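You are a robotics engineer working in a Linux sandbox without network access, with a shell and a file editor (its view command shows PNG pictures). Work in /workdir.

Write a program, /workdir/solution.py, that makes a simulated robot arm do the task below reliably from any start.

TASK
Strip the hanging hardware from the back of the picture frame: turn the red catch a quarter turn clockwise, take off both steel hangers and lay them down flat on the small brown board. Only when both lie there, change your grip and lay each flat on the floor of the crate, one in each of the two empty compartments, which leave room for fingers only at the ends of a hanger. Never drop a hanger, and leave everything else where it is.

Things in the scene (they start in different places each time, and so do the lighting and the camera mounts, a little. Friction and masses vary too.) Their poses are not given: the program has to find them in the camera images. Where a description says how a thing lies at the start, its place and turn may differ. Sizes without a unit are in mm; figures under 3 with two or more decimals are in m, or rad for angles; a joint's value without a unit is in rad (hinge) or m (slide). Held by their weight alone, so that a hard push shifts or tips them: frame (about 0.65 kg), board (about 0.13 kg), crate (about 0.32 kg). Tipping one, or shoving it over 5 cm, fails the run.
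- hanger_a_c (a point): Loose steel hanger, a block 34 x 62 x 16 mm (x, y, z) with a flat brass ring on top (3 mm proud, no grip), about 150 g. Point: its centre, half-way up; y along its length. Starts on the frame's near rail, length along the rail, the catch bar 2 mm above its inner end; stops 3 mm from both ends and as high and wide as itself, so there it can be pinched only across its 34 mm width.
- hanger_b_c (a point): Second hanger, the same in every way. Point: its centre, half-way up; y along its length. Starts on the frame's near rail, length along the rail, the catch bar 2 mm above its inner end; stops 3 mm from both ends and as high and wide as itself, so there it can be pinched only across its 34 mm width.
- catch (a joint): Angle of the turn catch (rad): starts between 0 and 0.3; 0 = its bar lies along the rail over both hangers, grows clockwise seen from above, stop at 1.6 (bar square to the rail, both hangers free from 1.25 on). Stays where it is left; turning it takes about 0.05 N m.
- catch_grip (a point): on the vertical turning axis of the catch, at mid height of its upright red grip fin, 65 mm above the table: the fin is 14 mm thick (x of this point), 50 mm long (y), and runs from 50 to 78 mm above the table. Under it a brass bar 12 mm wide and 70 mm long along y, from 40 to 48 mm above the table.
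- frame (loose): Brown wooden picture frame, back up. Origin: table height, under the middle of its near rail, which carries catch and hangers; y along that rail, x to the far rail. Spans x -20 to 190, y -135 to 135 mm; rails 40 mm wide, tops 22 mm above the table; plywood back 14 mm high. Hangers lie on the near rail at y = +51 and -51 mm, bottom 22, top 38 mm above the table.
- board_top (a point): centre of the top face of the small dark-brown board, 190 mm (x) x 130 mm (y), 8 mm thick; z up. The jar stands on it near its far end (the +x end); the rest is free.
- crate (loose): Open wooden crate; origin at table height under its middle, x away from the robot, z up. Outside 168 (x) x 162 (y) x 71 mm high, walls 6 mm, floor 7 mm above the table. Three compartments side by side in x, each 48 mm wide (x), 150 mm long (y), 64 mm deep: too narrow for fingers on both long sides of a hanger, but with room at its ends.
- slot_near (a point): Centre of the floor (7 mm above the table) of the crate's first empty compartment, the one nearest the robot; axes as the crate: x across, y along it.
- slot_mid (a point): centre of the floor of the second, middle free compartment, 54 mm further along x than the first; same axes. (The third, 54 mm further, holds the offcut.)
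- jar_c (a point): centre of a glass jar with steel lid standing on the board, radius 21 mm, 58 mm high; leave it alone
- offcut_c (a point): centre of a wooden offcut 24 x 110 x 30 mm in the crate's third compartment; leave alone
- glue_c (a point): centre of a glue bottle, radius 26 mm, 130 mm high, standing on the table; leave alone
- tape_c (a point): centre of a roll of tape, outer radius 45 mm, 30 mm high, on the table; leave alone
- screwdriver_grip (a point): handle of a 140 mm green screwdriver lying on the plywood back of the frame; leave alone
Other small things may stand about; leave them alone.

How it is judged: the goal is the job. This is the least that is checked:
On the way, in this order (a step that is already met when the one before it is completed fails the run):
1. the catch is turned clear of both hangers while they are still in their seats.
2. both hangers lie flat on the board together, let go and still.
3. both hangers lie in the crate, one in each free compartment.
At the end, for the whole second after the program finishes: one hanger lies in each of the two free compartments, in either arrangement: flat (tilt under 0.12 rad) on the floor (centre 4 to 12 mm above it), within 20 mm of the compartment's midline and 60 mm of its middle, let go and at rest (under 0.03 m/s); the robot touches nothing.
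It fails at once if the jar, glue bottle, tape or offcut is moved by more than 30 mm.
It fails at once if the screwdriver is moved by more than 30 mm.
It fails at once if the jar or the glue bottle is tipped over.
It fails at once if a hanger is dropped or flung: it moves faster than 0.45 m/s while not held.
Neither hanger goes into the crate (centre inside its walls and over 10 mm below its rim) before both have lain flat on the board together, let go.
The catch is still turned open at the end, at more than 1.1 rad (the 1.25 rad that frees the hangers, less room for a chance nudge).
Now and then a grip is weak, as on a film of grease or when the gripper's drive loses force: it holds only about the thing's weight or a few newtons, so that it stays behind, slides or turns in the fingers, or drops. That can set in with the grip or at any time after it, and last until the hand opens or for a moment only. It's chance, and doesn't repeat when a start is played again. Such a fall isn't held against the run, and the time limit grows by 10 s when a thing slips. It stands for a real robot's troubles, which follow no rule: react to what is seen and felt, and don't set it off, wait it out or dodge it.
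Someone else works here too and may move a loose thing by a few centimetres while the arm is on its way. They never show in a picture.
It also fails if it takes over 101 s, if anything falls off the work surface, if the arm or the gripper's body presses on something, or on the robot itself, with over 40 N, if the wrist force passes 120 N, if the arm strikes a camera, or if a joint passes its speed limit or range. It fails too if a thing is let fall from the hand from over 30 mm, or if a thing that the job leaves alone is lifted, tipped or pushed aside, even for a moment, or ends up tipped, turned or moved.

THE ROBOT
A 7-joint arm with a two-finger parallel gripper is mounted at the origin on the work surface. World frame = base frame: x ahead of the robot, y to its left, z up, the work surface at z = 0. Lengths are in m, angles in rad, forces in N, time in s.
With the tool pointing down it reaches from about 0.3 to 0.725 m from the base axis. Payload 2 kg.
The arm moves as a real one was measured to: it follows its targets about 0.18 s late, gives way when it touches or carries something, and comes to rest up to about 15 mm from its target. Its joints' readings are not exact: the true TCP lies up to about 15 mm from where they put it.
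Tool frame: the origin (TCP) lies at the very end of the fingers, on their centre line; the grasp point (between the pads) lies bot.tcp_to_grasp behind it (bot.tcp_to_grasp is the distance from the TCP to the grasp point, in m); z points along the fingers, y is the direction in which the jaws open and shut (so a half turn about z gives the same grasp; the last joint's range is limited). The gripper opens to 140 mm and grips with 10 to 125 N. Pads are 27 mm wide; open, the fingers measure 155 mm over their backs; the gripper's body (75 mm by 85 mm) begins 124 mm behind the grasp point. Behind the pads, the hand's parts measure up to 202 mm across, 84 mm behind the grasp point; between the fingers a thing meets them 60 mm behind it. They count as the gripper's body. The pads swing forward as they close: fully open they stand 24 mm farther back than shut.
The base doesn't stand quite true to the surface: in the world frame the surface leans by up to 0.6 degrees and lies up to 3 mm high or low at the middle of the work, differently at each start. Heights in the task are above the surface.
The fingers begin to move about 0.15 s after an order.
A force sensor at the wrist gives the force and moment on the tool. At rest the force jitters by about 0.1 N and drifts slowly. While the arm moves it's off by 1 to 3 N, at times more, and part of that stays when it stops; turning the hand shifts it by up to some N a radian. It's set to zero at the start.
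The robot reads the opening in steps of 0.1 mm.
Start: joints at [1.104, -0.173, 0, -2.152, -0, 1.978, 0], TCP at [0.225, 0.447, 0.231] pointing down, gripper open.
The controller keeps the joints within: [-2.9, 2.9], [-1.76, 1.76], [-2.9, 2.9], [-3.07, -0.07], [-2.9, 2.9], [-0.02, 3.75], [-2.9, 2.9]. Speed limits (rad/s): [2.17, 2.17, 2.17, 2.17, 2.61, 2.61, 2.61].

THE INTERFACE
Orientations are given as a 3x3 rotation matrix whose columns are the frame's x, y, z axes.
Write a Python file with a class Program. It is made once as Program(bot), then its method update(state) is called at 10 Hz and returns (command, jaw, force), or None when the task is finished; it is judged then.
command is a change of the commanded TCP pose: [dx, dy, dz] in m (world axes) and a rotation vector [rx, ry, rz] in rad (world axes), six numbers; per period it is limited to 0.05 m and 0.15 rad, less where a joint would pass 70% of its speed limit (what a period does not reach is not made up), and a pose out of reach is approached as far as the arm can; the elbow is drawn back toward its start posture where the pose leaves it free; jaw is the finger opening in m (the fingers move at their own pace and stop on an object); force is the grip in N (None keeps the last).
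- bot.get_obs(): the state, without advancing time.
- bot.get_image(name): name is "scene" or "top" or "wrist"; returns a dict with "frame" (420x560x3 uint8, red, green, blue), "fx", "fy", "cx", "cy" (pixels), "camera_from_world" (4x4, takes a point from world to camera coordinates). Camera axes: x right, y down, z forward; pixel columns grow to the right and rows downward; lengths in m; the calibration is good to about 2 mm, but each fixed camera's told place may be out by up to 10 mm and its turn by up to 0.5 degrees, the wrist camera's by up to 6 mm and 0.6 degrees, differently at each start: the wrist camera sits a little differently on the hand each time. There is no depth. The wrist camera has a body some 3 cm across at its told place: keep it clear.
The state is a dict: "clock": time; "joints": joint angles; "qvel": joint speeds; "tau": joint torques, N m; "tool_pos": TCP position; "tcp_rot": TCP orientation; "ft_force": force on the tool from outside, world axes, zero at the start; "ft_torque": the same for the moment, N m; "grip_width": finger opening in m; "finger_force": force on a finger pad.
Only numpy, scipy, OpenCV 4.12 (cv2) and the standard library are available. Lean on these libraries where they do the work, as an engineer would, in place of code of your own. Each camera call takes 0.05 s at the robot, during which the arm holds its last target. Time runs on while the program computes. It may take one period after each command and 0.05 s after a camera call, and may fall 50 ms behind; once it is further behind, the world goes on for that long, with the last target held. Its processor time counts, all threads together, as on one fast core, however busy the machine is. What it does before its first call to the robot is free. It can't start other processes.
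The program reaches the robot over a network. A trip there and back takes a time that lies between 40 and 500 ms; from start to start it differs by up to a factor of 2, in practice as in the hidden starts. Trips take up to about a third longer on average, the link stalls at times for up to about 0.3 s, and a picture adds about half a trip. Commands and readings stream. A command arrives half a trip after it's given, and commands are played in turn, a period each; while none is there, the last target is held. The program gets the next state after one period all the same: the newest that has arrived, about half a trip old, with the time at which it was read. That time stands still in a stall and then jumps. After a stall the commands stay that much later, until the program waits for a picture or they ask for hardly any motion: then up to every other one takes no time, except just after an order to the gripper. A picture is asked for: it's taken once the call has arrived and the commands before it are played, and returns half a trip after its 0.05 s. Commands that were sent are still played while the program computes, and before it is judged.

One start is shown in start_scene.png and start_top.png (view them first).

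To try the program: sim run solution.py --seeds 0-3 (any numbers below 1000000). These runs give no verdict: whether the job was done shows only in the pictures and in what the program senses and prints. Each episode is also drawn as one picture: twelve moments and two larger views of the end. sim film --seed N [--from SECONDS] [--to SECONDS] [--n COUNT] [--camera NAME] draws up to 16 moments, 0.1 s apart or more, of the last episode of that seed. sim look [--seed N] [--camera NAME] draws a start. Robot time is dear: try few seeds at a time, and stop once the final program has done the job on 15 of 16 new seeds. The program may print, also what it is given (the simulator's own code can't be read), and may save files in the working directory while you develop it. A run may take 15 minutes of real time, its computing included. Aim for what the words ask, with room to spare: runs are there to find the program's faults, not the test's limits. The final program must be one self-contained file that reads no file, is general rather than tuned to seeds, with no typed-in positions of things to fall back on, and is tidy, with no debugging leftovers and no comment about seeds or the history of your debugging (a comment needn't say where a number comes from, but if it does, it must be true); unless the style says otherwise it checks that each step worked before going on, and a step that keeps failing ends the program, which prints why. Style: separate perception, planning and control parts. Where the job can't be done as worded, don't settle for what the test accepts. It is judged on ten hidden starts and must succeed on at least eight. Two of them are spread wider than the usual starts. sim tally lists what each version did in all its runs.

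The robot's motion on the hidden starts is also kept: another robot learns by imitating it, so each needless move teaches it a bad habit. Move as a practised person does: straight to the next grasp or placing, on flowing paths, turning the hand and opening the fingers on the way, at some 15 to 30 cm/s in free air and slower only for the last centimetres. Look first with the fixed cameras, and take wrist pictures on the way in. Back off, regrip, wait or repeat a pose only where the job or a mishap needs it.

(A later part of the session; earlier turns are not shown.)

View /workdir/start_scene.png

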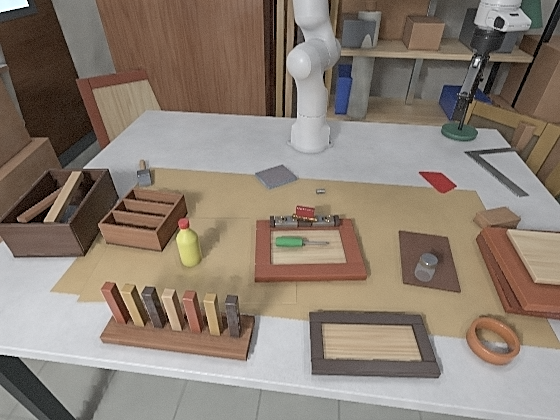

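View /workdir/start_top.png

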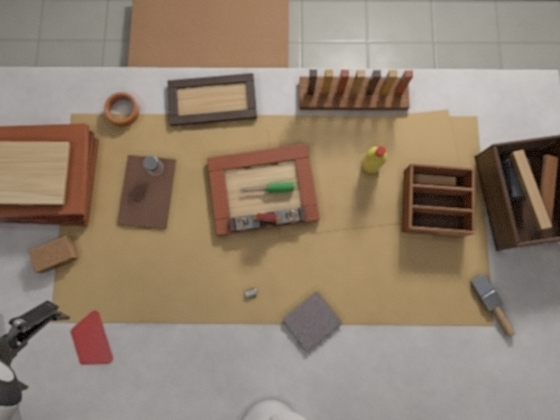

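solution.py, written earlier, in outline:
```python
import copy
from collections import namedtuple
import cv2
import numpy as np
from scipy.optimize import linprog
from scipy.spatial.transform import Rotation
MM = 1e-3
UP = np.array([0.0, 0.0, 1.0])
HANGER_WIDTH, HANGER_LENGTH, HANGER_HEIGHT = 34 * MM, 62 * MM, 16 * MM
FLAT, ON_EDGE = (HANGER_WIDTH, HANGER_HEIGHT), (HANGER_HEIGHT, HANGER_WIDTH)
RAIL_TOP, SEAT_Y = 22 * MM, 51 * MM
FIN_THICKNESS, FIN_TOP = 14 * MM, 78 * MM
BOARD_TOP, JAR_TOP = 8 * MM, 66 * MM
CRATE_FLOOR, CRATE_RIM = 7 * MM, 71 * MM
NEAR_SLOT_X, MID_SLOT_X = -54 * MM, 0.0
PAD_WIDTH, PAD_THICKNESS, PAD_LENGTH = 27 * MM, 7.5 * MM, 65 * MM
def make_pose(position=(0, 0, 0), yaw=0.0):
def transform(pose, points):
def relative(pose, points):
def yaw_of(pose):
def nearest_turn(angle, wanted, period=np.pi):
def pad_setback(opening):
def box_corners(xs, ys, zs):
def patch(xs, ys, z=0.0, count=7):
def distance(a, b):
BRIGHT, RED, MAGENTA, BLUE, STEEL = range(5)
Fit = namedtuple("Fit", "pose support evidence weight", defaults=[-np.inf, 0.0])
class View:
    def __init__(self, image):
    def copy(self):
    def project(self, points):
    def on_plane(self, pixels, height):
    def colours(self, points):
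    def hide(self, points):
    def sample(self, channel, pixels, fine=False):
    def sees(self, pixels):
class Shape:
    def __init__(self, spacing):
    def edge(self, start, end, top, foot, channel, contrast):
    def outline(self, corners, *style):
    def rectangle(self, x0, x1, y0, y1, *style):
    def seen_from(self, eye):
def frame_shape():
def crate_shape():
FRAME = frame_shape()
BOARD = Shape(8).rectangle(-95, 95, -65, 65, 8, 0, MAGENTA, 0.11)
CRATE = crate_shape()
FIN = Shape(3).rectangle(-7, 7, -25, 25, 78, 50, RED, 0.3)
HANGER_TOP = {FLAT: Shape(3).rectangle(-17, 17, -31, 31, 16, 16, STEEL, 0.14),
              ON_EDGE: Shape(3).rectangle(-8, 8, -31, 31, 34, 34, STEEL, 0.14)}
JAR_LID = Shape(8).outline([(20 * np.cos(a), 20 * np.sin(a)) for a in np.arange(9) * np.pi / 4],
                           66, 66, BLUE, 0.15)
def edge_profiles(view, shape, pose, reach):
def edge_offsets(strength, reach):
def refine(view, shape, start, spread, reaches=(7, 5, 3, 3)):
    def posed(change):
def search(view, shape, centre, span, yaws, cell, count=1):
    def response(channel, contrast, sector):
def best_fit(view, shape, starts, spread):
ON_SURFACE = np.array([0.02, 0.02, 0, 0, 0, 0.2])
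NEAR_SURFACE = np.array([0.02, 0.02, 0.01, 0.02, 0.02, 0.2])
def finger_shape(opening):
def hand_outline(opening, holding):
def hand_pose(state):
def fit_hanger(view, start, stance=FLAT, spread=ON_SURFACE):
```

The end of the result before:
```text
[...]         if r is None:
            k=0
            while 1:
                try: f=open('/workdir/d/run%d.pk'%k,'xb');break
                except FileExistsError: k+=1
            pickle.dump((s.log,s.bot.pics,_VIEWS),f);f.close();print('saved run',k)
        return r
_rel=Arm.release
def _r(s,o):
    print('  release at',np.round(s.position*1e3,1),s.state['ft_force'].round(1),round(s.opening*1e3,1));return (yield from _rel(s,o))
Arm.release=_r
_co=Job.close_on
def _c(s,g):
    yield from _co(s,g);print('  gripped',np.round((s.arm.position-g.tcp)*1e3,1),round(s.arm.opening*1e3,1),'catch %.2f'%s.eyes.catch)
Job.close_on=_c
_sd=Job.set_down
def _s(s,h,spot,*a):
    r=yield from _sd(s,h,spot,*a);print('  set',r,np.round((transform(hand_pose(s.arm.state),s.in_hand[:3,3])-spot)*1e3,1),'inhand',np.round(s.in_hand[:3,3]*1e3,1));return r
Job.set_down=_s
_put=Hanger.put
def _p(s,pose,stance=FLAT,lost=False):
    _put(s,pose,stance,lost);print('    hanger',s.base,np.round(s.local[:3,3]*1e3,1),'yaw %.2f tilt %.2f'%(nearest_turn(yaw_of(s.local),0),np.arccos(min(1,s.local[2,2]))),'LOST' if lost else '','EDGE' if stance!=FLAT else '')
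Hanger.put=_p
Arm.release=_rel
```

```bash
cd /workdir && sed -n 335,365p solution.py; awk 'length>100{print FILENAME":"FNR": "length}' solution.py; python3 -m pyflakes solution.py 2>&1 | head; for n in JAR_TOP PAD_LENGTH FIN_TOP CREEP LIGHT NEAR_SURFACE MID_SLOT_X RAIL_TOP; do echo $n $(grep -c $n solution.py); done; sim tally | tail -30; cat lg.py
```

```text
def best_fit(view, shape, starts, spread):
    return max((refine(view, shape, start, spread) for start in starts), key=lambda f: f.evidence)


ON_SURFACE = np.array([0.02, 0.02, 0, 0, 0, 0.2])
NEAR_SURFACE = np.array([0.02, 0.02, 0.01, 0.02, 0.02, 0.2])


def finger_shape(opening):
    """The dark outline of both fingertips, in a frame at the TCP with z up the fingers."""
    shape, half, tip = Shape(1.5), opening / 2 / MM, pad_setback(opening) / MM
    x = PAD_WIDTH / 2 / MM
    for y0, y1 in ((half, half + 7.5), (-half - 7.5, -half)):
        shape.edge((-x, y1), (-x, y0), tip, tip, BRIGHT, -0.25)
    shape.edge((-x, half), (x, half), tip, tip, BRIGHT, -0.25)
    shape.edge((x, -half), (-x, -half), tip, tip, BRIGHT, -0.25)
    return shape


def hand_outline(opening, holding):
    """Convex parts that hide the scene from the wrist camera, in the same frame."""
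    half, tip = opening / 2, pad_setback(opening)
    parts = []
    for side in (1, -1):
        ys = side * np.array([half, half + PAD_THICKNESS])
        parts.append(box_corners((-0.0135, 0.0135), ys, (tip, tip + PAD_LENGTH)))
        knuckle = box_corners((-0.0145, 0.0145), side * np.array([half, half + 0.042]),
                              (tip + 0.06, tip + 0.08))
        root = box_corners((-0.018, 0.018), side * np.array([0.005, 0.065]), [0.16])
        parts.append(np.vstack([knuckle, root]))
    if holding:
solution.py:124: 101
solution.py:446: 101
solution.py:550: 101
solution.py:583: 102
solution.py:619: 102
solution.py:756: 101
solution.py:1168: 101
solution.py:1306: 104
JAR_TOP 1
PAD_LENGTH 3
FIN_TOP 2
CREEP 2
LIGHT 2
NEAR_SURFACE 3
MID_SLOT_X 3
RAIL_TOP 3
version 1, cap.py: 4 runs, on seeds 0-3; peak wrist force 0 N, highest fall 0 mm, largest shift of a thing to be left alone 0 mm
version 2, ex.py: 1 runs, on seeds 0; peak wrist force 2 N, highest fall 0 mm, largest shift of a thing to be left alone 0 mm
version 3, dev.py: 2 runs, on seeds 0-1; peak wrist force 11 N, highest fall 0 mm, largest shift of a thing to be left alone 8 mm
version 4, dev.py: 4 runs, on seeds 1-4; peak wrist force 15 N, highest fall 0 mm, largest shift of a thing to be left alone 5 mm
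version 5, dev.py: 4 runs, on seeds 2-5; peak wrist force 8 N, highest fall 0 mm, largest shift of a thing to be left alone 3 mm
version 6, dev.py: 1 runs, on seeds 2; peak wrist force 16 N, highest fall 0 mm, largest shift of a thing to be left alone 3 mm
version 7, dev.py: 4 runs, on seeds 3-6; peak wrist force 18 N, highest fall 0 mm, largest shift of a thing to be left alone 5 mm
version 8, inj.py: 2 runs, on seeds 7-8; peak wrist force 10 N, highest fall 83 mm, largest shift of a thing to be left alone 5 mm
version 9, inj.py: 4 runs, on seeds 9-12; peak wrist force 11 N, highest fall 102 mm, largest shift of a thing to be left alone 63 mm
version 10, inj.py: 4 runs, on seeds 10-13; peak wrist force 13 N, highest fall 73 mm, largest shift of a thing to be left alone 37 mm
version 11, inj.py: 3 runs, on seeds 14-16; peak wrist force 9 N, highest fall 0 mm, largest shift of a thing to be left alone 9 mm
The program as it stands hasn't run.
import sys,pickle;from solution import *
np.set_printoptions(precision=1,suppress=True,linewidth=220,formatter={'float':lambda x:'%6.1f'%x})
log,pics,views=pickle.load(open('d/run%s.pk'%sys.argv[1],'rb'))
for st,t,tg,sp,sr,jaw,trim,tc in log:
    if float(sys.argv[2])<=st['clock']<=float(sys.argv[3]):
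        e=Rotation.from_matrix(hand_pose(st)[:3,:3]@make_pose(yaw=tg[3])[:3,:3].T).as_rotvec()
        print('%.2f'%st['clock'],tg[:3]*1e3,'pos-tg',(st['tool_pos']-tg[:3])*1e3,np.degrees(e),'off',(sp-tg[:3])*1e3,'F',st['ft_force'],'%.0f %.1f %.0f'%(jaw*1e3,st['grip_width']*1e3,st['finger_force']),int(tc))
```

```bash
cd /workdir && python3 lg.py 26 2 13; cat jump.py; python3 jump.py 25 28
```

```text
2.06 [ 428.5  127.1  145.7] pos-tg [ -49.2   83.8   31.9] [   0.0   -0.1   -3.2] off [   3.7   -6.1   -4.9] F [   1.1    1.0    0.1] 50 50.0 0 0
2.16 [ 439.7  109.4  139.3] pos-tg [ -48.6   79.0   32.0] [   0.3   -0.2   -2.9] off [   3.3   -6.2   -4.9] F [  -0.6    0.2   -0.3] 50 50.0 0 0
2.26 [ 449.5   94.0  133.7] pos-tg [ -46.4   72.5   30.9] [   0.5   -0.3   -2.6] off [   7.6   -5.5   -1.7] F [   0.6    0.7    0.8] 50 50.0 0 0
2.36 [ 456.5   83.1  129.7] pos-tg [ -40.9   62.5   26.4] [   0.5   -0.3   -2.2] off [   5.1    0.9   -1.7] F [   0.9    0.6    0.8] 50 50.0 0 0
2.44 [ 460.6   76.7  127.3] pos-tg [ -35.9   52.1   20.4] [   0.4   -0.3   -1.7] off [   4.7    2.4   -1.7] F [  -0.7    0.0    0.2] 50 50.0 0 0
2.56 [ 463.3   72.4  125.8] pos-tg [ -27.5   34.5   11.4] [   0.0   -0.2   -1.2] off [   4.7    2.6   -1.8] F [  -0.6    0.7   -0.5] 50 50.0 0 0
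2.66 [ 464.7   70.2  125.0] pos-tg [ -19.7   21.1    6.7] [  -0.3   -0.2   -0.9] off [   4.8    2.4   -1.9] F [   0.0   -0.5   -0.6] 50 50.0 0 0
2.76 [ 467.1   69.1  123.0] pos-tg [ -15.1   12.5    5.3] [  -0.2    0.1   -1.7] off [   4.9    2.3   -2.0] F [  -0.2   -0.5   -0.4] 50 50.0 0 0
3.10 [ 471.9   66.9  118.9] pos-tg [  -9.0    1.8    3.8] [   0.1    0.3   -3.2] off [   5.1    2.3   -2.0] F [   0.1    0.0   -0.1] 50 50.0 0 0
3.20 [ 479.0   63.6  112.9] pos-tg [ -15.9    4.9    9.8] [   0.1    0.3   -6.0] off [   6.0    2.5   -1.9] F [  -0.1   -0.2    0.3] 50 50.0 0 0
3.30 [ 486.2   60.3  106.8] pos-tg [ -22.3    8.6   15.9] [   0.1    0.2   -8.3] off [   7.0    1.8   -2.1] F [   0.0    0.1    0.1] 50 50.0 0 0
3.40 [ 493.4   57.0  100.8] pos-tg [ -27.2   11.6   20.9] [   0.1   -0.1  -10.1] off [   6.0    1.6   -2.1] F [  -0.9   -0.0    0.6] 50 50.0 0 0
3.50 [ 498.2   54.8   96.7] pos-tg [ -27.8   12.4   22.1] [   0.2   -0.3  -10.2] off [   5.4    2.1   -2.2] F [  -1.1   -0.6    0.7] 50 50.0 0 0
3.60 [ 500.6   53.7   94.7] pos-tg [ -24.1   10.6   19.4] [   0.3   -0.3   -8.7] off [   5.5    2.0   -2.3] F [  -0.3   -0.3    0.9] 50 50.0 0 0
3.70 [ 500.6   53.7   94.7] pos-tg [ -17.3    6.5   13.3] [   0.3   -0.3   -6.1] off [   4.4    1.6   -1.2] F [  -0.3   -0.3    0.5] 50 50.0 0 0
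3.80 [ 500.6   53.7   90.7] pos-tg [ -11.2    2.5   10.9] [   0.1   -0.1   -3.8] off [   0.3    2.1   -4.7] F [   0.2   -0.8   -0.0] 50 50.0 0 0
3.89 [ 500.6   53.7   85.6] pos-tg [  -6.9   -0.1   11.0] [  -0.1    0.1   -2.2] off [   0.3    2.1   -4.7] F [   0.0   -0.3    0.2] 50 50.0 0 0
4.00 [ 500.6   53.7   79.5] pos-tg [  -3.8   -1.7   13.5] [  -0.4    0.4   -1.1] off [   0.3    3.1   -4.8] F [   0.2   -0.6   -0.3] 50 50.0 0 0
4.09 [ 500.6   53.7   72.3] pos-tg [  -3.0   -1.6   18.8] [  -0.4    0.4   -0.6] off [   1.3    3.2   -4.7] F [   0.2    0.3   -0.4] 50 50.0 0 0
4.20 [ 500.6   53.7   65.1] pos-tg [  -1.8   -1.1   23.9] [  -0.3    0.3   -0.4] off [   1.5    2.9   -4.7] F [   0.0   -0.4    0.3] 50 50.0 0 0
4.29 [ 500.6   53.7   61.9] pos-tg [  -0.4   -0.7   24.5] [  -0.1    0.2   -0.3] off [   0.7    2.6   -4.7] F [   0.1   -0.0    0.4] 50 50.0 0 0
4.40 [ 500.6   53.7   59.8] pos-tg [   0.7    0.0   21.4] [   0.0    0.0   -0.2] off [  -0.1    2.1   -4.7] F [  -0.5   -0.2    0.2] 50 50.0 0 0
4.48 [ 500.6   53.7   58.7] pos-tg [   1.2    0.3   17.0] [   0.1   -0.0   -0.1] off [  -0.4    1.9   -4.6] F [  -0.3   -0.4    0.2] 50 50.0 0 0
4.60 [ 500.6   53.7   58.7] pos-tg [   1.1   -0.0    8.5] [   0.0    0.0   -0.0] off [  -1.2   -0.4   -2.7] F [   0.2   -1.0   -0.5] 50 50.0 0 0
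4.69 [ 500.6   53.7   58.7] pos-tg [   0.6   -0.6    3.2] [  -0.1    0.2    0.0] off [  -1.9   -1.5   -0.7] F [   0.0   -0.5   -0.5] 50 50.0 0 0
4.80 [ 500.6   53.7   58.7] pos-tg [   0.1   -1.0   -0.5] [  -0.2    0.3    0.0] off [  -2.2   -1.6    0.9] F [   0.4   -0.2   -0.0] 2 50.0 0 0
4.90 [ 500.6   53.7   58.7] pos-tg [   0.0   -1.0   -1.6] [  -0.2    0.3    0.0] off [  -2.1   -1.5    1.7] F [  -0.2   -0.2   -0.1] 2 50.0 0 0
5.00 [ 500.6   53.7   58.7] pos-tg [   0.5   -0.8   -1.7] [  -0.2    0.2    0.0] off [  -2.4   -1.6    1.9] F [  -0.2   -0.3   -0.1] 2 50.0 0 0
5.10 [ 500.6   53.7   58.7] pos-tg [   1.2   -0.5   -1.6] [  -0.2    0.1    0.0] off [  -3.0   -1.8    2.1] F [   0.2   -0.0   -0.2] 2 49.1 0 0
5.20 [ 500.6   53.7   58.7] pos-tg [   1.7   -0.3   -1.6] [  -0.1   -0.0    0.0] off [  -3.8   -1.9    2.6] F [  -0.2   -0.0    0.1] 2 25.6 0 0
5.30 [ 500.6   53.7   58.7] pos-tg [   0.4    0.0   -1.2] [  -0.1    0.1    1.4] off [  -3.8   -1.9    2.6] F [   1.1    0.1   -5.4] 2 12.4 37 1
5.40 [ 500.6   53.7   58.7] pos-tg [   0.4    0.0   -1.5] [  -0.0   -0.0    4.1] off [  -3.8   -1.9    2.6] F [  -0.1    0.0   -0.0] 2 12.4 38 1
5.50 [ 500.6   53.7   58.7] pos-tg [   0.4    0.0   -1.5] [   0.0   -0.0    8.2] off [  -3.8   -1.9    2.6] F [  -0.2   -0.4   -0.1] 2 12.4 38 1
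5.60 [ 500.6   53.7   58.7] pos-tg [   0.4    0.0   -1.5] [   0.0   -0.0   13.4] off [  -3.8   -1.9    2.6] F [  -0.4   -0.2    0.0] 2 12.4 38 1
5.70 [ 500.6   53.7   58.7] pos-tg [   0.4    0.0   -1.5] [   0.1   -0.0   19.1] off [  -3.8   -1.9    2.6] F [  -0.3   -0.2    0.0] 2 12.4 38 1
5.80 [ 500.6   53.7   58.7] pos-tg [   0.4    0.0   -1.5] [   0.1   -0.0   23.5] off [  -3.8   -1.9    2.6] F [  -0.9   -0.1    0.1] 2 12.4 38 1
5.90 [ 500.6   53.7   58.7] pos-tg [   0.4    0.1   -1.5] [   0.1   -0.0   26.6] off [  -3.8   -1.9    2.6] F [  -1.7    0.2    0.1] 2 12.4 38 1
6.00 [ 500.6   53.7   58.7] pos-tg [   0.4    0.1   -1.5] [   0.1   -0.0   28.5] off [  -3.8   -1.9    2.6] F [  -1.6    1.4    0.4] 2 12.4 37 1
6.10 [ 500.6   53.7   58.7] pos-tg [   0.3    0.1   -1.5] [   0.1   -0.0   29.3] off [  -3.8   -1.9    2.6] F [  -1.7    0.1    0.2] 2 12.4 37 1
6.20 [ 500.6   53.7   58.7] pos-tg [   0.3    0.2   -1.4] [   0.2   -0.0   29.7] off [  -3.8   -1.9    2.6] F [  -2.5   -0.4    0.1] 2 12.4 37 1
6.30 [ 500.6   53.7   58.7] pos-tg [   0.2    0.3   -1.5] [   0.2   -0.0   29.9] off [  -3.8   -1.9    2.6] F [  -2.6    0.1    0.1] 2 12.4 37 1
6.40 [ 500.6   53.7   58.7] pos-tg [   0.2    0.3   -1.4] [   0.2   -0.0   30.0] off [  -3.8   -1.9    2.6] F [  -2.3    0.0    0.3] 2 12.4 37 1
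6.50 [ 500.6   53.7   58.7] pos-tg [   0.2    0.4   -1.4] [   0.2   -0.0   30.0] off [  -3.8   -1.9    2.6] F [  -1.3   -0.4   -0.4] 2 12.4 37 1
6.60 [ 500.6   53.7   58.7] pos-tg [   0.1    0.5   -1.4] [   0.2   -0.0   28.7] off [  -3.8   -1.9    2.6] F [  -2.6   -0.8   -0.5] 2 12.4 37 1
6.70 [ 500.6   53.7   58.7] pos-tg [   0.1    0.5   -1.5] [   0.2   -0.0   26.0] off [  -3.8   -1.9    2.6] F [  -2.8    0.3   -0.4] 2 12.4 37 1
6.80 [ 500.6   53.7   58.7] pos-tg [   0.1    0.6   -1.4] [   0.2   -0.0   21.9] off [  -3.8   -1.9    2.6] F [  -2.1   -0.1   -0.8] 2 12.4 37 1
6.88 [ 500.6   53.7   58.7] pos-tg [   0.0    0.7   -1.5] [   0.3   -0.0   17.9] off [  -3.8   -1.9    2.6] F [  -2.5   -0.3   -0.1] 2 12.4 37 1
7.01 [ 500.6   53.7   58.7] pos-tg [   0.0    0.7   -1.5] [   0.2    0.0   10.9] off [  -3.8   -1.9    2.6] F [  -2.1    0.8   -0.4] 2 12.4 37 1
7.09 [ 500.6   53.7   58.7] pos-tg [  -0.0    0.8   -1.5] [   0.2    0.0    7.3] off [  -3.8   -1.9    2.6] F [  -2.0    0.4   -0.7] 2 12.4 37 1
7.20 [ 500.6   53.7   58.7] pos-tg [  -0.0    0.9   -1.5] [   0.2    0.0    3.9] off [  -3.8   -1.9    2.6] F [  -2.2    0.0   -0.4] 50 12.4 37 1
7.30 [ 500.6   53.7   58.7] pos-tg [  -0.0    0.9   -1.5] [   0.2    0.0    2.1] off [  -3.8   -1.9    2.6] F [  -2.0    0.2   -0.2] 50 12.4 37 1
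7.40 [ 500.6   53.7   58.7] pos-tg [  -0.0    0.9   -1.5] [   0.2    0.0    1.3] off [  -3.8   -1.9    2.6] F [  -1.8    0.0   -0.3] 50 12.4 37 1
7.50 [ 500.6   53.7   58.7] pos-tg [  -0.0    0.9   -1.5] [   0.2    0.0    0.9] off [  -3.8   -1.9    2.6] F [  -2.0    0.2   -2.9] 50 13.4 20 1
7.60 [ 500.6   53.7   62.2] pos-tg [  -0.2    0.6   -5.0] [   0.2    0.0    0.6] off [   1.6   -2.6    5.5] F [  -0.3   -0.0    0.5] 50 36.8 0 0
7.70 [ 500.6   53.7   69.1] pos-tg [  -0.1    0.2  -11.9] [   0.2    0.0    0.4] off [   1.5   -2.3    5.5] F [   0.1   -0.2   -0.2] 50 49.9 0 0
7.80 [ 500.6   53.7   79.5] pos-tg [  -0.1   -0.1  -22.3] [   0.2    0.0    0.1] off [   1.5   -2.2    5.6] F [  -0.5   -0.2   -0.1] 50 50.0 0 0
7.90 [ 500.6   52.8   90.0] pos-tg [   0.2    0.9  -32.4] [   0.2    0.0   -1.6] off [   1.4   -2.6    5.4] F [  -0.6   -0.1   -0.6] 56 50.0 0 0
7.94 [ 500.5   51.1  100.5] pos-tg [   0.7    2.6  -42.4] [   0.2   -0.0   -4.5] off [   1.1   -2.6    5.1] F [  -0.3   -0.1   -0.8] 56 50.0 0 0
7.94 [ 500.3   48.6  107.7] pos-tg [   0.8    5.2  -49.5] [   0.2   -0.0   -9.0] off [   1.1   -2.6    5.1] F [  -0.3   -0.1   -0.8] 56 50.0 0 0
8.20 [ 500.1   45.2  111.5] pos-tg [   3.6   10.0  -38.5] [   0.2   -0.1  -14.7] off [  -0.7   -3.8    4.9] F [   0.2   -0.3    0.8] 56 50.0 0 0
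8.29 [ 499.9   40.9  112.0] pos-tg [   4.3   14.4  -33.4] [   0.2   -0.2  -22.0] off [  -6.7   -4.4    3.4] F [  -0.4   -0.1    0.2] 56 50.0 0 0
8.40 [ 499.6   36.7  112.4] pos-tg [   4.1   18.0  -27.5] [   0.0   -0.2  -28.4] off [  -6.8   -3.2    3.3] F [  -0.7    0.1    0.1] 56 55.9 0 0
8.50 [ 499.4   32.4  112.6] pos-tg [   4.1   21.5  -19.9] [  -0.1   -0.2  -33.6] off [  -6.8   -3.9    4.3] F [  -0.8    0.7   -1.1] 56 56.0 0 0
8.60 [ 499.2   28.2  112.7] pos-tg [   4.4   23.9  -11.3] [  -0.1   -0.3  -37.4] off [  -7.2   -3.7    4.7] F [  -0.2    0.9    1.1] 56 56.0 0 0
8.70 [ 498.9   24.0  112.6] pos-tg [   3.8   24.7   -4.5] [  -0.1   -0.3  -39.9] off [  -6.8   -2.1    3.8] F [   0.0    0.0   -0.4] 56 56.0 0 0
8.80 [ 498.7   19.7  112.4] pos-tg [   2.8   24.7   -0.4] [  -0.1   -0.2  -41.2] off [  -4.9   -1.6    1.6] F [   0.1   -0.1    0.2] 56 56.0 0 0
8.82 [ 498.4   15.5  112.0] pos-tg [   2.9   27.9    0.6] [  -0.1   -0.2  -46.9] off [  -4.4   -1.6    1.0] F [   0.4   -0.6    0.4] 56 56.0 0 0
9.00 [ 498.2   11.2  111.5] pos-tg [   2.7   23.2    2.4] [  -0.1   -0.1  -42.1] off [  -4.5   -0.9    0.1] F [   0.6    1.2   -0.1] 56 56.0 0 0
9.10 [ 498.0    7.8  111.2] pos-tg [   2.8   20.0    2.6] [  -0.2   -0.0  -40.9] off [  -4.7   -0.8    0.2] F [   0.1    1.2    1.1] 56 56.0 0 0
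9.19 [ 497.9    5.3  110.9] pos-tg [   3.2   16.9    2.8] [  -0.2   -0.0  -38.7] off [  -5.0   -0.8    0.1] F [  -0.8   -0.1    0.5] 56 56.0 0 0
9.30 [ 497.8    3.6  110.8] pos-tg [   2.8   13.3    2.5] [  -0.2    0.1  -33.7] off [  -5.1    0.9    0.3] F [  -0.4   -0.1   -0.2] 56 56.0 0 0
9.40 [ 497.7    2.7  110.7] pos-tg [   1.8   10.1    1.6] [  -0.2    0.2  -27.7] off [  -4.6    2.6    0.6] F [  -0.6   -0.3   -0.8] 56 56.0 0 0
9.50 [ 497.4    2.7  107.6] pos-tg [   1.2    6.5    3.5] [  -0.2    0.3  -20.2] off [  -1.6    2.2   -3.7] F [  -0.7   -0.3   -0.2] 56 56.0 0 0
10.04 [ 497.0    2.7  101.0] pos-tg [   0.4   -1.2    8.1] [  -0.0    0.2   -0.1] off [  -1.4    3.0   -4.4] F [   0.1   -0.1    0.1] 56 56.0 0 0
10.14 [ 496.6    2.7   91.0] pos-tg [   0.8   -1.2   18.2] [  -0.0    0.2    0.2] off [  -1.5    3.1   -4.8] F [  -0.0    0.3    0.3] 56 56.0 0 0
10.22 [ 496.3    2.6   77.6] pos-tg [   1.1   -1.2   31.3] [  -0.0    0.2    0.3] off [  -1.4    3.2   -4.7] F [  -0.0   -0.1   -0.0] 56 56.0 0 0
10.34 [ 495.9    2.6   63.1] pos-tg [   0.9   -0.9   43.4] [   0.0    0.1    0.3] off [  -1.4    3.0   -3.9] F [   0.3   -0.1    0.6] 56 56.0 0 0
10.44 [ 495.9    2.6   50.6] pos-tg [   0.3   -0.4   50.5] [   0.1    0.0    0.2] off [  -1.3    2.7   -3.9] F [  -0.1    0.8    0.5] 56 56.0 0 0
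10.54 [ 495.9    2.6   40.5] pos-tg [  -0.3   -0.0   51.4] [   0.1   -0.1    0.1] off [  -1.2    2.3   -3.8] F [  -0.1   -0.6    0.6] 56 56.0 0 0
10.64 [ 495.9    2.6   33.9] pos-tg [  -1.1    0.2   45.7] [   0.1   -0.0   -0.0] off [  -0.9    2.1   -3.8] F [   0.3   -0.1    0.2] 56 56.0 0 0
10.73 [ 495.9    2.6   30.7] pos-tg [  -1.7    0.1   36.3] [   0.0    0.1   -0.1] off [  -0.5    1.9   -3.7] F [  -0.0    0.2   -0.2] 56 56.0 0 0
10.84 [ 495.9    2.6   28.6] pos-tg [  -2.2   -0.1   23.9] [  -0.0    0.2   -0.1] off [  -0.2    1.9   -3.6] F [  -0.3   -0.3    0.6] 56 56.0 0 0
10.94 [ 495.9    2.6   27.5] pos-tg [  -2.2   -0.5   13.7] [  -0.1    0.3    0.0] off [  -0.2    2.1   -3.6] F [  -0.5    0.8    0.3] 56 56.0 0 0
11.03 [ 495.9    2.6   27.5] pos-tg [  -1.9   -0.8    6.8] [  -0.1    0.3    0.0] off [  -0.3    2.3   -3.5] F [  -0.3   -0.5   -1.4] 56 56.0 0 0
11.15 [ 495.9    2.6   27.5] pos-tg [  -1.0   -1.2    1.1] [  -0.1    0.3    0.0] off [  -1.1    2.5   -3.0] F [  -0.2    0.2   -0.4] 22 56.0 0 0
11.24 [ 495.9    2.6   27.5] pos-tg [  -0.3   -1.3   -0.5] [  -0.1    0.2    0.0] off [  -2.0    2.3   -1.4] F [   0.4    0.2    0.1] 22 56.0 0 0
11.32 [ 495.9    2.6   27.5] pos-tg [   0.2   -1.2   -0.9] [  -0.1    0.1    0.0] off [  -3.0    1.7    0.4] F [   0.3    0.0   -0.3] 22 56.0 0 0
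11.43 [ 495.9    2.6   27.5] pos-tg [   0.5   -1.1   -0.9] [  -0.1    0.0   -0.0] off [  -4.0    0.9    2.1] F [   0.2   -0.0   -0.2] 22 56.0 0 0
11.53 [ 495.9    2.6   27.5] pos-tg [   2.0   -0.9   -0.5] [  -0.0   -0.2    0.0] off [  -4.0    0.9    2.1] F [  -2.8    0.2    3.2] 22 33.9 10 1
11.65 [ 495.9    2.6   29.5] pos-tg [   2.6   -0.9   -2.1] [  -0.0   -0.3   -0.0] off [  -3.8   -1.1    6.9] F [   0.6   -0.1    0.1] 22 32.2 37 0
11.74 [ 495.9    2.6   34.4] pos-tg [   2.6   -0.8   -7.0] [  -0.0   -0.3   -0.0] off [   0.2   -1.2    7.6] F [   0.7   -0.3    0.4] 22 32.2 37 0
11.84 [ 495.9    2.6   42.2] pos-tg [   2.6   -0.8  -14.9] [   0.0   -0.3   -0.0] off [   0.1   -1.1    7.6] F [   0.7   -0.4    0.3] 22 32.2 37 0
11.94 [ 495.9    2.6   53.0] pos-tg [   2.6   -0.7  -25.3] [   0.0   -0.4   -0.0] off [  -0.1   -1.2    7.5] F [   0.5   -0.2   -1.5] 22 32.2 36 0
12.03 [ 495.9    2.6   66.6] pos-tg [   1.5    0.0  -38.4] [   0.0   -0.2    0.1] off [   0.5   -1.6    7.5] F [  -0.3    0.2   -1.9] 22 32.2 36 0
12.14 [ 495.8   -3.1   78.7] pos-tg [   0.2    7.0  -47.8] [   0.1    0.0    0.2] off [   1.3   -6.4    7.6] F [  -0.2    0.1   -2.3] 22 32.2 36 0
12.24 [ 495.7  -14.6   88.5] pos-tg [  -0.3   19.0  -51.5] [   0.1    0.1    0.2] off [   1.6   -6.9    7.7] F [  -0.6    0.5   -2.2] 22 32.2 36 0
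12.32 [ 495.5  -31.8   95.8] pos-tg [   0.0   36.1  -51.1] [   0.2    0.1    0.1] off [   1.5   -7.1    7.8] F [   0.1   -0.4   -1.8] 22 32.2 36 0
12.43 [ 495.3  -54.7  100.7] pos-tg [   1.4   58.3  -43.5] [   0.2    0.0    0.0] off [   0.7   -6.8    7.9] F [  -0.6    0.2   -2.0] 22 32.2 36 0
12.54 [ 495.0  -83.4  103.2] pos-tg [   3.3   80.9  -30.0] [   0.1   -0.2   -0.2] off [  -0.6   -6.4    8.0] F [   0.4   -0.0   -1.0] 22 32.2 36 0
12.59 [ 494.7 -112.0  105.7] pos-tg [   4.1  105.0  -26.1] [   0.1   -0.3   -0.3] off [  -1.2   -6.5    8.1] F [  -0.5    0.7   -1.7] 22 32.2 36 0
12.74 [ 494.4 -140.2  107.2] pos-tg [   4.4  110.9  -12.9] [  -0.0   -0.6   -0.5] off [  -0.7   -6.7    6.1] F [   0.5    0.7   -1.9] 22 32.2 36 0
12.84 [ 494.1 -168.0  107.8] pos-tg [   3.7  120.0   -7.9] [  -0.1   -0.6   -0.8] off [   1.0   -5.1    3.8] F [  -0.5   -1.2   -1.4] 22 32.2 36 0
12.93 [ 493.8 -195.3  107.4] pos-tg [   2.7  132.6   -5.5] [  -0.1   -0.5   -0.9] off [   2.0   -1.5    3.7] F [   0.3    2.4   -2.4] 22 32.2 36 0
import pickle,sys,numpy as np;from solution import yaw_of
for k in range(int(sys.argv[1]),int(sys.argv[2])+1):
    log,pics,views=pickle.load(open('d/run%s.pk'%k,'rb'));L={}
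    import solution as S
    class B:
        def get_image(s,n): return pics[0]
    e=S.Perception(B());e.survey();o=[]
    for (i,name,pose,hand,p) in views:
        d=(p-(L[name] if name in L else e.poses[name]))[:2,3]*1e3
        if name not in L or np.hypot(*d)>8:o.append('%s%s@%.0f %s'%(name,'' if name not in L else '!!',pics[i]['t'],d.round()))
        L[name]=p
    print(k,o)
25 ['frame@3 [ 14. -12.]', 'board@13 [12. -6.]', 'crate@31 [  1. -15.]']
26 ['frame@3 [14.  1.]', 'board@14 [5. 2.]', 'crate@34 [13.  2.]']
27 ['frame@3 [ 12. -16.]', 'board@15 [ -1. -18.]', 'frame!!@21 [14. 11.]', 'crate@36 [ 13. -16.]']
Traceback (most recent call last):
  File "/workdir/jump.py", line 3, in <module>
    log,pics,views=pickle.load(open('d/run%s.pk'%k,'rb'));L={}
                               ~~~~^^^^^^^^^^^^^^^^^^^^^
FileNotFoundError: [Errno 2] No such file or directory: 'd/run28.pk'
```

```bash
cd /workdir && cat > rl.py <<'E'
import pickle,sys,numpy as np,solution as S
for k in sys.argv[1:]:
    log,pics,views=pickle.load(open('d/run%s.pk'%k,'rb'))
    class B:
        i=0
        def get_image(s,n): return pics[s.i]
    b=B();e=S.Perception(b);e.survey();b.i=1;e.calibrate(log[0][0]);o=[]
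    for (i,name,pose,hand,p) in views:
        b.i=i;t=pics[i]['t'];st=min(log,key=lambda l:abs(l[0]['clock']-t))[0]
        v=e.wrist_view(st['grip_width'],st['finger_force']>3)
        r=e.locate(v,name)
        o.append('%s@%.0f %s z%.1f d%s'%(name[0],t,'' if r else 'NO',1e3*(e.seen_heights[name] or [[0]])[-1][0],((e.poses[name]-p)[:2,3]*1e3).round()))
    print(k,' | '.join(o))
E
python3 rl.py 17 18 19 20 21 22 23 24 25 26 27; cat show.py
```

```text
17 f@3  z2.9 d[-0. -0.] | f@9  z2.4 d[0. 0.] | b@12  z0.2 d[0. 0.] | f@17  z2.4 d[-0.  0.] | b@21  z3.6 d[0. 0.] | b@25  z-1.8 d[-0. -0.] | f@30  z1.4 d[-0.  0.] | f@31  z-0.2 d[0. 0.]
18 f@3  z0.6 d[0. 0.] | f@9  z3.1 d[ 0. -0.] | b@13  z2.9 d[0. 0.] | f@18  z0.8 d[1. 1.] | b@22  z5.6 d[0. 0.] | b@26  z1.9 d[0. 0.] | f@32  z-1.0 d[0. 0.] | f@33  z-0.3 d[0. 0.] | c@39  z1.9 d[-0.  0.] | c@40  z2.0 d[-0.  0.] | c@41  z1.3 d[-0.  0.]
19 f@3  z-5.8 d[-0. -0.] | f@9  z-2.2 d[-0.  0.] | b@13  z-3.9 d[ 0. -0.] | f@17  z-1.9 d[0. 0.] | b@21  z-2.5 d[-0.  0.] | b@26  z-5.1 d[-0. -0.] | f@31  z-11.7 d[-0. -1.] | c@37  z-1.9 d[54.  1.]
20 f@3  z0.8 d[0. 0.] | f@9  z-3.8 d[0. 0.] | b@13  z1.1 d[0. 0.] | f@18  z-3.1 d[-0. -0.] | b@22  z-0.9 d[-0. -0.] | b@27  z0.5 d[0. 0.] | c@38  z-1.1 d[0. 0.] | c@40  z-1.2 d[0. 0.] | b@43  z0.6 d[-0.  0.] | c@49  z-1.0 d[0. 0.] | c@53  z-1.0 d[0. 0.]
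21 f@3  z-6.0 d[0. 0.] | f@10  z-2.3 d[0. 0.] | b@13  z-3.8 d[0. 0.] | f@17  z-2.1 d[0. 0.] | b@22  z-2.2 d[0. 0.] | b@26  z-5.1 d[0. 0.] | c@31  z-1.2 d[0. 0.] | b@34  z-4.8 d[0. 0.] | c@40  z-5.6 d[0. 0.] | c@45  z-5.7 d[0. 0.] | c@49  z-2.7 d[0. 0.]
22 f@3  z0.3 d[0. 0.] | f@9  z3.3 d[0. 0.] | b@13  z3.1 d[0. 0.] | f@18  z-0.1 d[0. 0.] | b@22  z5.5 d[0. 0.] | b@27  z2.2 d[0. 0.] | c@32  z2.0 d[-0.  0.] | c@33  z2.5 d[0. 0.] | c@34  z2.2 d[-0.  0.] | c@37  z1.9 d[-0.  0.] | b@43  z1.8 d[0. 0.] | c@48  z1.2 d[0. 0.] | c@52  z1.6 d[ 0. -0.]
23 f@3  z2.6 d[0. 0.] | f@9  z1.9 d[0. 0.] | b@12  z0.2 d[0. 0.] | f@17  z1.8 d[0. 0.] | b@21  z3.7 d[0. 0.] | b@25  z-1.5 d[0. 0.] | c@30  z3.5 d[-0.  0.] | c@31  z4.4 d[-0. -0.] | b@38  z0.8 d[0. 0.] | b@42  z-1.5 d[0. 0.] | c@47  z3.5 d[ 0. -0.] | b@52  z-1.1 d[0. 0.] | c@58  z1.0 d[-0. -0.] | c@61  z3.1 d[0. 0.]
24 f@3  z2.7 d[0. 0.] | f@9  z-2.5 d[0. 0.] | b@13  z-0.8 d[0. 0.] | f@18  z1.7 d[0. 0.] | b@22  z-2.4 d[0. 0.] | b@27  z-0.8 d[0. 0.] | c@33  z2.2 d[0. 0.] | c@34  z2.4 d[0. 0.] | b@39  z-1.3 d[0. 0.] | b@46  z-1.8 d[0. 0.] | b@47  z-1.8 d[0. 0.] | c@53  z2.8 d[0. 0.] | c@54  z2.4 d[-0. -0.] | b@57  z-1.5 d[0. 0.] | c@62  z2.6 d[0. 0.] | c@67  z2.6 d[-0.  0.]
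25 f@3  z-2.5 d[ 0. -0.] | f@9  z0.9 d[0. 0.] | b@13  z-0.2 d[-0. -0.] | f@18  z-0.3 d[0. 0.] | b@22  z3.6 d[-0. -0.] | b@26  z-1.3 d[ 0. -0.] | c@31  z-3.4 d[-0.  0.] | b@37  z-1.3 d[-0. -0.] | c@43  z-3.3 d[ 0. -0.] | c@47  z-2.5 d[-0.  0.]
26 f@3  z0.6 d[-0. -0.] | f@10  z2.8 d[0. 0.] | b@14  z2.4 d[-0.  0.] | f@20  z0.4 d[0. 0.] | b@25  z1.8 d[ 0. -0.] | b@29  z2.5 d[-0. -0.] | c@34  z1.9 d[0. 0.] | b@40  z3.2 d[ 0. -0.] | c@47  z-1.1 d[-0.  0.] | c@51  z2.2 d[0. 0.]
27 f@3  z-2.3 d[0. 0.] | f@10  z-3.3 d[-0.  0.] | b@15  z1.3 d[-0.  0.] | f@21  z-16.1 d[ 1. -1.] | b@27  z1.8 d[-0. -0.] | b@31  z-0.2 d[-0.  0.] | c@36  z-1.5 d[ 0. -0.] | b@43  z0.4 d[ 0. -0.] | c@49  z-2.0 d[ 0. -0.] | c@53  z-0.5 d[-0. -0.]
import sys,pickle;from solution import *;from dbg import *
ims=[]
for k in sys.argv[1].split(','):
  log,pics,views=pickle.load(open('d/run%s.pk'%k,'rb'))
  for n,(i,name,pose,hand,p) in enumerate(views):
    if len(sys.argv)>2 and str(n) not in sys.argv[2].split(','):continue
    v=View(pics[i]);v.pose=pose;im=draw(v,[(Perception.SHAPES[name],p)],1.15);cv2.putText(im,'%s/%d %.1f'%(k,n,pics[i]['t']),(5,20),0,.7,(255,255,255),2);ims.append(im)
cv2.imwrite('m.png',grid(ims,3))
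```

```bash
cd /workdir && python3 show.py 27,19 1,3,6
```

View /workdir/m.png

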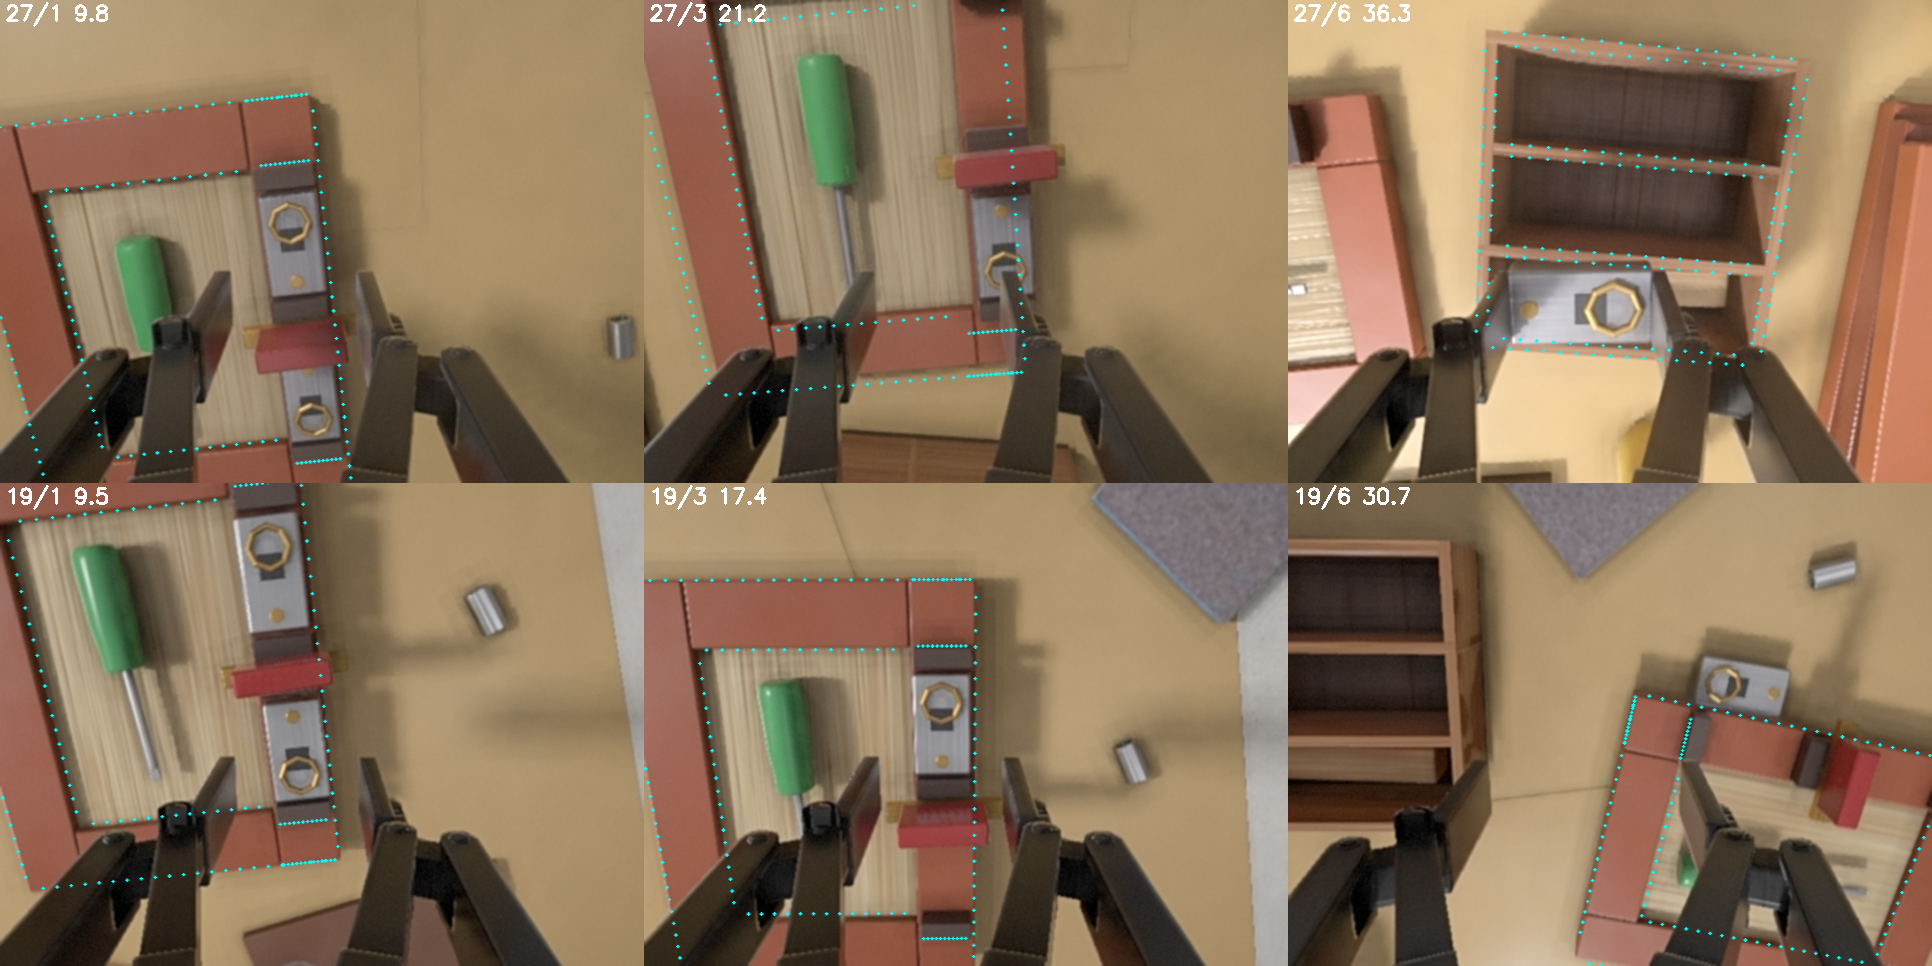

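```bash
cd /workdir && cat > rl2.py <<'E'
import pickle,sys,numpy as np,solution as S
from solution import *
np.set_printoptions(precision=1,suppress=True)
log,pics,views=pickle.load(open('d/run27.pk','rb'))
class B:
    i=0
    def get_image(s,n): return pics[s.i]
b=B();e=S.Perception(b);e.survey();b.i=1;e.calibrate(log[0][0])
b.i=views[3][0];v=e.wrist_view(.056,False)
good=views[1][4];print(good[:3,3]*1e3,yaw_of(good))
for off in ([0,0,0],[.04,.02,0],[-.04,.02,0],[0.02,.04,0],[.044,0,0]):
  last=make_pose(off)@good
  for s in search(v,FRAME,last[:3,3],.075,yaw_of(last)+np.arange(-.4,.41,.05),.003,count=4):
    f=refine(v,FRAME,s,NEAR_SURFACE);print(s[:3,3]*1e3,'%.2f'%yaw_of(s),f.pose[:3,3]*1e3,'%.2f %.2f %.0f'%(yaw_of(f.pose),f.support,f.evidence))
  print()
f=refine(v,FRAME,good,NEAR_SURFACE);print(f.pose[:3,3]*1e3,f[1:])
f=refine(v,FRAME,views[3][4],NEAR_SURFACE);print(f.pose[:3,3]*1e3,f[1:])
cv2.imwrite('m.png',np.hstack([np.clip(128+400*v.ratios[MAGENTA],0,255),v.visible*255]))
E
python3 rl2.py
```

View /workdir/m.png

```text
[552.9  27.1  -2.5] 0.1518273788571413
[558.9  27.1  -2.5] 0.15 [558.1  27.6   0.1] 0.15 0.55 9
[552.9  54.1  -2.5] 0.15 [553.4  56.2   1.7] 0.16 0.30 -38
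[561.9   6.1  -2.5] 0.15 [561.9   2.9   2.5] 0.15 0.36 -23
[564.9 -14.9  -2.5] 0.15 [564.6 -15.    2.8] 0.15 0.34 -29

[556.9  29.1  -2.5] 0.15 [558.1  27.5   0.2] 0.15 0.55 9
[553.9  56.1  -2.5] 0.15 [553.2  57.8   1.7] 0.16 0.33 -31
[559.9   8.1  -2.5] 0.15 [561.8   2.8   2.5] 0.16 0.36 -23
[565.9 -12.9  -2.5] 0.20 [564.6 -15.    2.8] 0.15 0.34 -28

[557.9  29.1  -2.5] 0.15 [558.1  27.6   0.1] 0.15 0.55 9
[560.9   8.1  -2.5] 0.15 [561.1   7.5   2.6] 0.16 0.34 -26
[554.9  56.1  -2.5] 0.15 [553.2  57.8   1.6] 0.15 0.33 -31
[566.9 -15.9  -2.5] 0.20 [564.6 -14.9   2.8] 0.15 0.34 -28

[557.9  28.1  -2.5] 0.15 [558.1  27.4   0.2] 0.15 0.55 9
[554.9  55.1  -2.5] 0.15 [553.2  57.8   1.7] 0.15 0.33 -31
[560.9   7.1  -2.5] 0.15 [561.8   2.9   2.5] 0.16 0.36 -23
[551.9  76.1  -2.5] 0.15 [550.3  75.6   1.6] 0.16 0.26 -49

[557.9  27.1  -2.5] 0.15 [558.1  27.5   0.1] 0.15 0.55 9
[554.9  54.1  -2.5] 0.15 [553.4  56.1   1.8] 0.16 0.30 -37
[560.9   6.1  -2.5] 0.15 [561.8   2.8   2.6] 0.16 0.36 -23
[566.9 -14.9  -2.5] 0.20 [564.6 -14.9   2.7] 0.15 0.34 -28

[555.9  32.2 -10. ] (np.float64(0.3917997587828877), np.float64(-20.341645348817114), np.float64(253188.61440528705))
[567.7  40.2  -6.9] (np.float64(0.018210924333996244), np.float64(-86.72203361988068), np.float64(75637.90176577524))
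[ WARN:0@0.553] global loadsave.cpp:1063 imwrite_ Unsupported depth image for selected encoder is fallbacked to CV_8U.
```

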